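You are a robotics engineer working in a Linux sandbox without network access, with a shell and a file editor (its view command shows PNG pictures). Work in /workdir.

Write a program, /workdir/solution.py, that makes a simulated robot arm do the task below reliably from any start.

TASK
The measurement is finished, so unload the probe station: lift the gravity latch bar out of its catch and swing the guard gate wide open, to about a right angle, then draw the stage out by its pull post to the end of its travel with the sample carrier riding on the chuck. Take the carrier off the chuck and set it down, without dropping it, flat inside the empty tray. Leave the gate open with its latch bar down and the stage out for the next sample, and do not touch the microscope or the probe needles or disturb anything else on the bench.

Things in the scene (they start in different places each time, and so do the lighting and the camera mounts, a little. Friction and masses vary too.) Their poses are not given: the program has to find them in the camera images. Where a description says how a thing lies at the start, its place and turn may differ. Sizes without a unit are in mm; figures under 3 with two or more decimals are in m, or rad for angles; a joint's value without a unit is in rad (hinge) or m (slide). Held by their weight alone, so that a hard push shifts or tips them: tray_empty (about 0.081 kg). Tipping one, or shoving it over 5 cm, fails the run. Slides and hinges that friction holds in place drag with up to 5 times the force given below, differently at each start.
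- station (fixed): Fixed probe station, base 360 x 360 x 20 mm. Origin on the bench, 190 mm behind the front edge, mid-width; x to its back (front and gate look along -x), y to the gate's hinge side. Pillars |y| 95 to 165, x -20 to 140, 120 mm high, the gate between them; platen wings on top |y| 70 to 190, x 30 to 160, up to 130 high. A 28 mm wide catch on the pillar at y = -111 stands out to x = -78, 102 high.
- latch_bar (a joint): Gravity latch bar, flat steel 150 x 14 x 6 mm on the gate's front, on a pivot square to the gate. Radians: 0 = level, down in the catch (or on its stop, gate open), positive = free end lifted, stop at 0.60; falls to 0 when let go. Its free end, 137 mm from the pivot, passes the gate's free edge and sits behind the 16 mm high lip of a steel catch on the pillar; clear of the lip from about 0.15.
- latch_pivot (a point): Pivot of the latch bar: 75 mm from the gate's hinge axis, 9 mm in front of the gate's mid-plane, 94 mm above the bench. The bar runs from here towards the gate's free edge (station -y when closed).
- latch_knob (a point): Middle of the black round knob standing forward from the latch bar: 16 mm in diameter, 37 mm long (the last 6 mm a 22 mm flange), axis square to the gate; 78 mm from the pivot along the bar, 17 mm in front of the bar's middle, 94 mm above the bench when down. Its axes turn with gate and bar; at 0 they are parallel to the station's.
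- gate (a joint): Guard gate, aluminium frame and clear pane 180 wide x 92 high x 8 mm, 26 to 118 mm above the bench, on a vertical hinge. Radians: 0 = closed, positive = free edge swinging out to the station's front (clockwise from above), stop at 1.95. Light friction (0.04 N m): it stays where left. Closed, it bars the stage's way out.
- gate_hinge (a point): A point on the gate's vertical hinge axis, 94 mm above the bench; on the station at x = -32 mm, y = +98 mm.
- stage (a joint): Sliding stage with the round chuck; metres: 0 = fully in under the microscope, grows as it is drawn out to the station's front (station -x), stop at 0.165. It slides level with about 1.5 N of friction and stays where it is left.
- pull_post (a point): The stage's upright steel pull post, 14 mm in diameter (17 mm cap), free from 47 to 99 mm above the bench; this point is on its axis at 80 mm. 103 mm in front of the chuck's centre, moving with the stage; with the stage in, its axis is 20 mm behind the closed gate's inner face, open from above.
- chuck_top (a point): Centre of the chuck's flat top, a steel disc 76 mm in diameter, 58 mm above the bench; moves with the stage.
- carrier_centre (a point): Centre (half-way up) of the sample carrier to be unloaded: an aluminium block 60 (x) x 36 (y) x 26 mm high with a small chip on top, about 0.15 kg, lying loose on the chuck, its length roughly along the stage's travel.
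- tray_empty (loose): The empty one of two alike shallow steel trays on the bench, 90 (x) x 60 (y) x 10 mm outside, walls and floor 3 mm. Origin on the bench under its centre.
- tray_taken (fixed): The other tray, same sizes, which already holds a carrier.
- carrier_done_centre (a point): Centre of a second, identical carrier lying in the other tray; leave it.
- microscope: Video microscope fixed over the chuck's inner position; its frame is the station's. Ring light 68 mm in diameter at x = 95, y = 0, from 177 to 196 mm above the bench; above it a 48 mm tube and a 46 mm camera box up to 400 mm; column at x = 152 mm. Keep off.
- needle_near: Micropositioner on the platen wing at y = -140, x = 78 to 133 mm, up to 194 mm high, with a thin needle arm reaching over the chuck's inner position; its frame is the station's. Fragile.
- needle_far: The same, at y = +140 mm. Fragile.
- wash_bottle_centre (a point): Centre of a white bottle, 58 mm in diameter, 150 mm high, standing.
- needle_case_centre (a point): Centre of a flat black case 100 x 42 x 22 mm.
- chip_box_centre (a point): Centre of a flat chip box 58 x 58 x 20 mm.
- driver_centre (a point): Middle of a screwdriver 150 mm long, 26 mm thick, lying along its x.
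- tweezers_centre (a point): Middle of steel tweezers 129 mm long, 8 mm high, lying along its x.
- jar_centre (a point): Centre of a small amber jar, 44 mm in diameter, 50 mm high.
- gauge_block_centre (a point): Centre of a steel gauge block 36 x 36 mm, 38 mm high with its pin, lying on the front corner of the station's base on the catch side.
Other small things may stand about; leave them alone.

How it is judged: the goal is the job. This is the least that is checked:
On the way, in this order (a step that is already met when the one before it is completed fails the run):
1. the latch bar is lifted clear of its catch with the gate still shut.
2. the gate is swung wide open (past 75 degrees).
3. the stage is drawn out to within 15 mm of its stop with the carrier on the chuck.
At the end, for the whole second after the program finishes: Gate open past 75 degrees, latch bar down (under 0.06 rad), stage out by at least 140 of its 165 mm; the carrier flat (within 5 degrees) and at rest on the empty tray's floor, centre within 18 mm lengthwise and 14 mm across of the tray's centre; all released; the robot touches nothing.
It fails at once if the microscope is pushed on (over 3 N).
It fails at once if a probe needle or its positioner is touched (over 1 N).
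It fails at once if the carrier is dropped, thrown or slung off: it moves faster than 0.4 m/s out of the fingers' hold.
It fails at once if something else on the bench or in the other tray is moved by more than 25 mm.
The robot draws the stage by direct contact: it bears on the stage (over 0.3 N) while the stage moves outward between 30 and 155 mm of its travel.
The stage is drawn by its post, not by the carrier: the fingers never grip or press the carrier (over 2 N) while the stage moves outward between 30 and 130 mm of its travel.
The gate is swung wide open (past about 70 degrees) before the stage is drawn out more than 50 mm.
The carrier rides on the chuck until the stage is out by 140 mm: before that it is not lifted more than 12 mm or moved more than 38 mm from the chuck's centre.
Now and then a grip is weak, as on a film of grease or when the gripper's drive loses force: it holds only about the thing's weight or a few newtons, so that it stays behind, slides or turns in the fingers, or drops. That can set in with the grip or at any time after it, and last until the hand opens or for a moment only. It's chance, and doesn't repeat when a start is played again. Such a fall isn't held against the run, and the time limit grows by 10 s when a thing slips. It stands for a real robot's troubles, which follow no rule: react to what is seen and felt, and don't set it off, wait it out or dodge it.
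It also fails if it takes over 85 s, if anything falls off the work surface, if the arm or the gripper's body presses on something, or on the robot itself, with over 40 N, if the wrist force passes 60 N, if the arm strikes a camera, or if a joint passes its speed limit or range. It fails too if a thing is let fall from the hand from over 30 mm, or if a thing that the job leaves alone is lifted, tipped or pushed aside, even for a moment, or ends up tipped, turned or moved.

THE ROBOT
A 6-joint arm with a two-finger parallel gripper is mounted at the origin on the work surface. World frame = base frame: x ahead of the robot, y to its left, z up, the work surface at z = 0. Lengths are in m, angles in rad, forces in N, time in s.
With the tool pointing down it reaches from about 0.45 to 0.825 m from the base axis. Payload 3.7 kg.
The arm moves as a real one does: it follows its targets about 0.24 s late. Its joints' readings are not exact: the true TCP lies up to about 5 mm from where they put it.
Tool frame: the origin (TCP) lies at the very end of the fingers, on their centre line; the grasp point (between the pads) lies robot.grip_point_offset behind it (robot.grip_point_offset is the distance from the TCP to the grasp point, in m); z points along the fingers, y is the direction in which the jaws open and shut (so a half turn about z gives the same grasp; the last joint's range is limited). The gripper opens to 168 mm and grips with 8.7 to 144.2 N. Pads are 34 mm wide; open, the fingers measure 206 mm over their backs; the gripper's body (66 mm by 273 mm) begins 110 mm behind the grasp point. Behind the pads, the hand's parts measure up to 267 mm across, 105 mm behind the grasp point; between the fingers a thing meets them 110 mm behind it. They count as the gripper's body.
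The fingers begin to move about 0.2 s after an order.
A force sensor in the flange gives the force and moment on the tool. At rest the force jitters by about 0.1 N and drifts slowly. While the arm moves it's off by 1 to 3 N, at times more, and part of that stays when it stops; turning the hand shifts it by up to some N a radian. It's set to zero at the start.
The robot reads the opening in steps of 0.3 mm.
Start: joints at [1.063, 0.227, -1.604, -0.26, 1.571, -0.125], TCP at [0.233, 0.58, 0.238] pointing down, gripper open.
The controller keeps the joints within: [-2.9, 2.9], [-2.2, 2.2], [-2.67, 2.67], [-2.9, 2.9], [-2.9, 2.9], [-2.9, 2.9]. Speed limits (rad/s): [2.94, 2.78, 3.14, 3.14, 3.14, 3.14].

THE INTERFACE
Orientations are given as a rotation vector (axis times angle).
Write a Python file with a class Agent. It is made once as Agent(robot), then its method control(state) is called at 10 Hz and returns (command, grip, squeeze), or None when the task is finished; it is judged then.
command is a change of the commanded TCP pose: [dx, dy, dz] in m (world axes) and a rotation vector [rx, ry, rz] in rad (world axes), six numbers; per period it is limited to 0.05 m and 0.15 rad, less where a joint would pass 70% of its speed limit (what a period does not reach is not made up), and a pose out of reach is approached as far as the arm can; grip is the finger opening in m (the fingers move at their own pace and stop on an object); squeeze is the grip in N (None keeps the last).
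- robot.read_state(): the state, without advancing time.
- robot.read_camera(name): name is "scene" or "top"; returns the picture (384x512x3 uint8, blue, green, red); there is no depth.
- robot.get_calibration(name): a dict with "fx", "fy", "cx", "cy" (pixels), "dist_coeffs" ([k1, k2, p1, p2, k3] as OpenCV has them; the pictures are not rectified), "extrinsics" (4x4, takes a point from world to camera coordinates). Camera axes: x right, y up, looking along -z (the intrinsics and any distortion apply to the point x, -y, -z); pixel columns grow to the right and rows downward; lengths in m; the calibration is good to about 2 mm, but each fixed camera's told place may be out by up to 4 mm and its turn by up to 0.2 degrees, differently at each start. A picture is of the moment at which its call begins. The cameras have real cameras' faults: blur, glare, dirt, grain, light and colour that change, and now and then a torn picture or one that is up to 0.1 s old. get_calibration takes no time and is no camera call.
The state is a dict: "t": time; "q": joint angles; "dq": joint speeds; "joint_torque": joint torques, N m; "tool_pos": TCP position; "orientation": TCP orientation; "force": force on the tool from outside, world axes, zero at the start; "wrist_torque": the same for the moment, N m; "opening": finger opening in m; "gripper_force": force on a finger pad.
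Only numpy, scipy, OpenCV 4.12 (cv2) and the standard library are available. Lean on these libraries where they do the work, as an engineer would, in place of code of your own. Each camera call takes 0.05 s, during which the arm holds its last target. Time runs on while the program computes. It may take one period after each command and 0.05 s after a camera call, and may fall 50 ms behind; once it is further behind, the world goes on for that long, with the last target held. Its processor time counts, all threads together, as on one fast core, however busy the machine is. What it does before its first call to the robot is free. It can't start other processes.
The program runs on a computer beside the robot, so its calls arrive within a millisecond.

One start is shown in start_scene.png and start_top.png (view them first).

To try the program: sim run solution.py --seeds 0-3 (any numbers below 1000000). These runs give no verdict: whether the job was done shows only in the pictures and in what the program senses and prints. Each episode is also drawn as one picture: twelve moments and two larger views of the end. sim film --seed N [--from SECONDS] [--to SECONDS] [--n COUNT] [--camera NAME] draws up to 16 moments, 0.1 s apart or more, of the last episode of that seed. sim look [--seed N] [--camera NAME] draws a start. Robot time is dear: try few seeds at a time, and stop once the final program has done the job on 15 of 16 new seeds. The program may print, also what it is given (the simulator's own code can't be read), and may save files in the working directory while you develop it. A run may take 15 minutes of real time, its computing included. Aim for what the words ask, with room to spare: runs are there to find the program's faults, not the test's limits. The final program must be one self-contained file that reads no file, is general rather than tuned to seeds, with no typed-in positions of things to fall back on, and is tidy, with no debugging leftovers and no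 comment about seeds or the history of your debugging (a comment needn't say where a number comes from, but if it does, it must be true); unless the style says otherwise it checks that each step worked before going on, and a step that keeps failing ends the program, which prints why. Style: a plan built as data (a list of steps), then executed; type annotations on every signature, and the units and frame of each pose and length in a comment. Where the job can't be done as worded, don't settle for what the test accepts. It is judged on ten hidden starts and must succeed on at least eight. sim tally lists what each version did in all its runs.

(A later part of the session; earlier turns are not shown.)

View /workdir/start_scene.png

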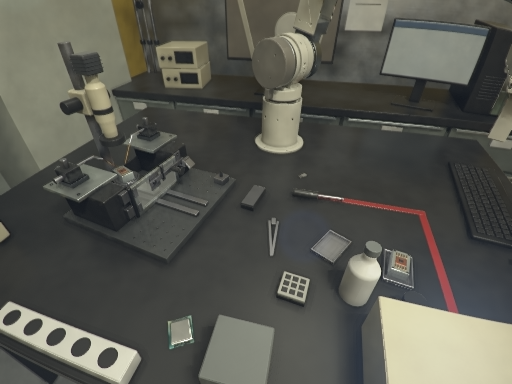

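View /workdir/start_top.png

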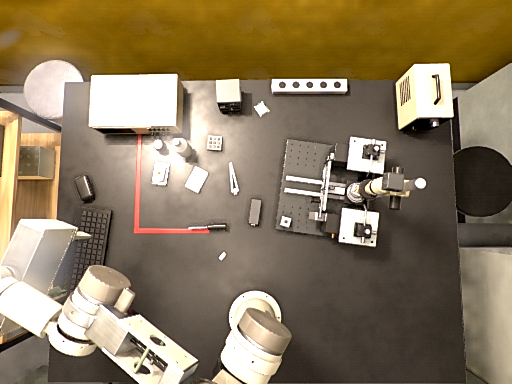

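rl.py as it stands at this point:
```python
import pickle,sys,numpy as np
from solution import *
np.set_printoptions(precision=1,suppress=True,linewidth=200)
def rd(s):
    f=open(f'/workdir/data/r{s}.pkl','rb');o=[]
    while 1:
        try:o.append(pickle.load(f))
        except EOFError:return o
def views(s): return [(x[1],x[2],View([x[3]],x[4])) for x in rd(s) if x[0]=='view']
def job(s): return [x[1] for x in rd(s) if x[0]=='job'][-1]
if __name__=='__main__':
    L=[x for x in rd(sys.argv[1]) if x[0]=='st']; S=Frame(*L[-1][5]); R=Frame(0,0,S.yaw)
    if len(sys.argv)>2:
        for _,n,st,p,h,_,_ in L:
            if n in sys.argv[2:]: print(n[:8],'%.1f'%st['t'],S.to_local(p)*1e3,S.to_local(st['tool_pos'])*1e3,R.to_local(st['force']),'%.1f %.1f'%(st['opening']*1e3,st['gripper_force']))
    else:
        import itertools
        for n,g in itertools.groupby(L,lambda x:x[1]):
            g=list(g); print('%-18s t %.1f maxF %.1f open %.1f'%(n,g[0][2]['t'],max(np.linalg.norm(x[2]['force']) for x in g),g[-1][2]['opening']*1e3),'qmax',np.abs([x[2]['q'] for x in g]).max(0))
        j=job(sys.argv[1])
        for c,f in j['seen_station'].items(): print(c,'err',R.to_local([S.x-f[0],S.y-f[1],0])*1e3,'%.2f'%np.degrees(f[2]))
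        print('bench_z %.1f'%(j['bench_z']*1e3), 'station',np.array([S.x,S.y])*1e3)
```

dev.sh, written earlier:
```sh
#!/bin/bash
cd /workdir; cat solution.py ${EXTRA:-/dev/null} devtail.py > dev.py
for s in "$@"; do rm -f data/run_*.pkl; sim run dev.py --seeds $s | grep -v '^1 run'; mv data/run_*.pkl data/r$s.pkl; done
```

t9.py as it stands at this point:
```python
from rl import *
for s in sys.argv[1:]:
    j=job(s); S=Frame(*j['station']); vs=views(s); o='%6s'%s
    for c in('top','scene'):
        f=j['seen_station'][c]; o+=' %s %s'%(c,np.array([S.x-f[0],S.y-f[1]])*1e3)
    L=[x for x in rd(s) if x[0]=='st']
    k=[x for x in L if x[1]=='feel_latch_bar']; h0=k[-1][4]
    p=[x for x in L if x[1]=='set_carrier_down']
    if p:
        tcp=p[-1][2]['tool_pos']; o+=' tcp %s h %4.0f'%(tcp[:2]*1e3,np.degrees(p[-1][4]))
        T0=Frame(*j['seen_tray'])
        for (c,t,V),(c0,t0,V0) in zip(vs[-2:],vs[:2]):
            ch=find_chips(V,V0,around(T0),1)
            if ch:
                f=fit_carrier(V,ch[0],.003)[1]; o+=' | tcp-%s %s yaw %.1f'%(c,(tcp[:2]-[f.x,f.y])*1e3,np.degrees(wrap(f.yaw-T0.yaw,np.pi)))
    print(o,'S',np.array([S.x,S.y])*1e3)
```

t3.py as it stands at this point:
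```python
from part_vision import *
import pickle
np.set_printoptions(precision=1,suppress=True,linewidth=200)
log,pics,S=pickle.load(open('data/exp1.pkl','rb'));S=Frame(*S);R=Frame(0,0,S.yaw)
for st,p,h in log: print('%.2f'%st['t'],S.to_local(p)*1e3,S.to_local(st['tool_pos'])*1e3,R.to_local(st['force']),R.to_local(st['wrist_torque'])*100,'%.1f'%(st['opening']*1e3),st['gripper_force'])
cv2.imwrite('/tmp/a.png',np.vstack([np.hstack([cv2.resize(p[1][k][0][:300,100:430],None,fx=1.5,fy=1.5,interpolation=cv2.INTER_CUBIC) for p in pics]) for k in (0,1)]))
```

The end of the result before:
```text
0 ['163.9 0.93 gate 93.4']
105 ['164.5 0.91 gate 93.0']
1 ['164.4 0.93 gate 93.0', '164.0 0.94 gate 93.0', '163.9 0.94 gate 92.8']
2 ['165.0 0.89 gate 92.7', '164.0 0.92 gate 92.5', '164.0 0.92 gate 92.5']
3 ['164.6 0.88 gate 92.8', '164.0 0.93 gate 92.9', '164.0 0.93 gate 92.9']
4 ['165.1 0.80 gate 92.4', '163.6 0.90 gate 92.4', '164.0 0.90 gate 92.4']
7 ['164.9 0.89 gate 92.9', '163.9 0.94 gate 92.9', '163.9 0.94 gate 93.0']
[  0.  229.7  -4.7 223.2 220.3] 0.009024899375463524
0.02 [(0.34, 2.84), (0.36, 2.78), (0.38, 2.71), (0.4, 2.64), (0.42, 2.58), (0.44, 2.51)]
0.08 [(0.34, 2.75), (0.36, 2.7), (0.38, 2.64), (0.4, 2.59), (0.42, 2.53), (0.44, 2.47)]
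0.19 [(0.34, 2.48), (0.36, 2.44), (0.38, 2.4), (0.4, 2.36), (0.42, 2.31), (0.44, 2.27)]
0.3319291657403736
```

```bash
cd /workdir; ./dev.sh 142 114 155 153; python3 rl.py 142; python3 t9.py 142 114 155 153; cat > fin.py <<'E'
from rl import *
rows=[]
for s in sys.argv[1:]:
    j=job(s); vs=views(s); T=Frame(*j['seen_tray']); S=Frame(*j['seen_station']['scene'])
    g=plane(-.16,.16,-.16,.16,.01,.0012)+[T.x,T.y,0]
    a=vs[0][2].sample(vs[0][2].image,g); b=vs[-2][2].sample(vs[-2][2].image,g)
    V=vs[-1][2]; n=len(g); o=[a,b]
    for p,h in (([T.x,T.y,.015],32),(S.to_world([-.13,.07,.07]),55)):
        u=V.project(np.array(p)); o.append(cv2.resize(cv2.getRectSubPix(V.image,(2*h,2*h),tuple(map(float,u))),(n,n),interpolation=cv2.INTER_CUBIC))
    r=np.clip(np.hstack(o),0,255).astype('u1').copy(); cv2.putText(r,s,(3,18),0,.6,(0,255,0),2); rows.append(r)
if len(rows)>4:
    if len(rows)%2: rows.append(rows[0]*0)
    rows=[np.hstack(rows[i:i+2]) for i in range(0,len(rows),2)]
cv2.imwrite('/tmp/a.png',np.vstack(rows))
E
python3 fin.py 142 114 155 153
```

View /tmp/a.png

```text
seed 142: ran (54.78 s, 0.63 s of it while the program computed)
  peaks (forces smoothed over 0.04 s; joint_speed as a share of its limit): {'wrist_N': 31.21, 'joint_speed': 0.56}
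  printed:
    carrier 0.63 [-66.5   5.4  58. ] -14.0 clear [203, 104]
    The carrier lies -1.6 mm along and -0.5 mm across from the tray's centre.
    Done: gate open, stage out, carrier in the tray.
seed 142 drawn, picture: /workdir/pics/film_24_142.png
seed 114: ran (59.6 s, 0.55 s of it while the program computed)
  peaks (forces smoothed over 0.04 s; joint_speed as a share of its limit): {'wrist_N': 12.07, 'joint_speed': 0.48}
  printed:
    carrier 0.85 [-71.5   2.2  58. ] -3.0 clear [-29, 48]
    The carrier lies -1.0 mm along and 0.2 mm across from the tray's centre.
    Done: gate open, stage out, carrier in the tray.
seed 114 drawn, picture: /workdir/pics/film_25_114.png
seed 155: ran (63.03 s, 0.72 s of it while the program computed)
  peaks (forces smoothed over 0.04 s; joint_speed as a share of its limit): {'wrist_N': 15.91, 'joint_speed': 0.41}
  printed:
    carrier 0.81 [-71.3   1.4  58. ] 17.4 clear [16, 31]
    41.6 s: carry_to_tray failed: it slipped out of the fingers
    carrier 0.52 [-71.4  -5.1  58. ] 16.8 clear [16, 31]
    The carrier lies 0.7 mm along and 0.8 mm across from the tray's centre.
    Done: gate open, stage out, carrier in the tray.
seed 155 drawn, picture: /workdir/pics/film_26_155.png
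seed 153: ran (54.17 s, 0.62 s of it while the program computed)
  peaks (forces smoothed over 0.04 s; joint_speed as a share of its limit): {'wrist_N': 18.38, 'joint_speed': 0.5}
  printed:
    carrier 0.91 [-68.7   6.2  58. ] 4.5 clear [182, 201]
    The carrier lies -3.8 mm along and 1.7 mm across from the tray's centre.
    Done: gate open, stage out, carrier in the tray.
seed 153 drawn, picture: /workdir/pics/film_27_153.png
survey             t 0.0 maxF 0.0 open 168.1 qmax [1.1 0.2 1.6 0.3 1.6 0.1]
feel_gate_top      t 1.2 maxF 26.5 open 0.6 qmax [1.1 0.9 2.5 0.7 1.6 2.7]
feel_knob_side     t 8.1 maxF 5.5 open 0.6 qmax [0.8 0.2 2.5 0.8 1.6 2.7]
feel_latch_bar     t 11.9 maxF 20.3 open 34.0 qmax [0.8 0.3 2.6 0.9 1.6 2.7]
grip_knob          t 16.9 maxF 10.9 open 21.3 qmax [0.8 0.1 2.5 0.9 1.6 2.7]
lift_latch         t 17.8 maxF 9.3 open 21.3 qmax [0.8 0.2 2.5 0.9 1.6 2.7]
swing_gate         t 19.4 maxF 10.1 open 21.0 qmax [0.8 0.3 2.6 0.9 1.6 2.7]
release_knob       t 24.0 maxF 4.4 open 35.9 qmax [0.3 0.1 2.3 0.9 1.6 0.6]
grip_post          t 25.0 maxF 6.4 open 13.7 qmax [0.8 0.3 2.4 0.9 1.6 0.6]
draw_stage         t 29.3 maxF 34.8 open 13.7 qmax [0.8 0.2 2.7 0.9 1.6 0.7]
release_post       t 34.2 maxF 30.3 open 28.0 qmax [0.6 0.5 2.7 0.8 1.6 1.2]
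inspect_gate       t 37.0 maxF 5.1 open 28.0 qmax [0.1 0.1 2.  0.5 1.6 1.2]
inspect_stage      t 37.4 maxF 4.8 open 28.0 qmax [0.1 0.1 2.  0.5 1.6 1.2]
find_carrier       t 37.7 maxF 5.2 open 28.0 qmax [0.1 0.1 2.  0.5 1.6 1.2]
grip_carrier       t 38.3 maxF 6.2 open 37.1 qmax [0.7 0.4 2.4 0.9 1.6 1.2]
carry_to_tray      t 42.4 maxF 7.7 open 37.1 qmax [0.7 0.5 2.4 0.9 1.6 0.9]
set_carrier_down   t 46.6 maxF 10.2 open 44.1 qmax [0.3 0.4 2.3 1.1 1.6 0.6]
inspect_tray       t 49.9 maxF 6.0 open 45.9 qmax [1.  0.4 2.3 1.1 1.6 1.3]
end                t 52.7 maxF 2.1 open 45.9 qmax [1.1 0.2 1.6 0.3 1.6 1.3]
top err [9. 0. 0.] -71.14
scene err [ 2.6 -2.1  0. ] -71.16
bench_z 3.2 station [ 407.2 -297.6]
   142 top [ 2.9 -8.5] scene [-1.2 -3.1] tcp [442.6 241.9] h  -16 | tcp-top [ 4.9 -2.8] yaw -1.8 | tcp-scene [ 4.7 -3. ] yaw 25.4 S [ 407.2 -297.6]
   114 top [4.2 3.5] scene [ 1.2 -3.3] tcp [625.6 277.7] h  -56 | tcp-top [5.4 8.5] yaw -17.7 | tcp-scene [ 4.5 -0.5] yaw 2.1 S [ 450.9 -279.3]
   155 top [ 0.6 -2.2] scene [-2.8 -2.2] tcp [596.2 342.5] h  -20 | tcp-top [-0.3  1.7] yaw 0.0 | tcp-scene [-0.5  4.7] yaw -1.5 S [ 555.7 -165.8]
   153 top [ 2.  -5.5] scene [-3.9 -5.8] tcp [395.6 367.7] h   22 | tcp-top [5.3 1.9] yaw -2.3 | tcp-scene [1.7 7.1] yaw -1.0 S [ 479.3 -384.1]
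```

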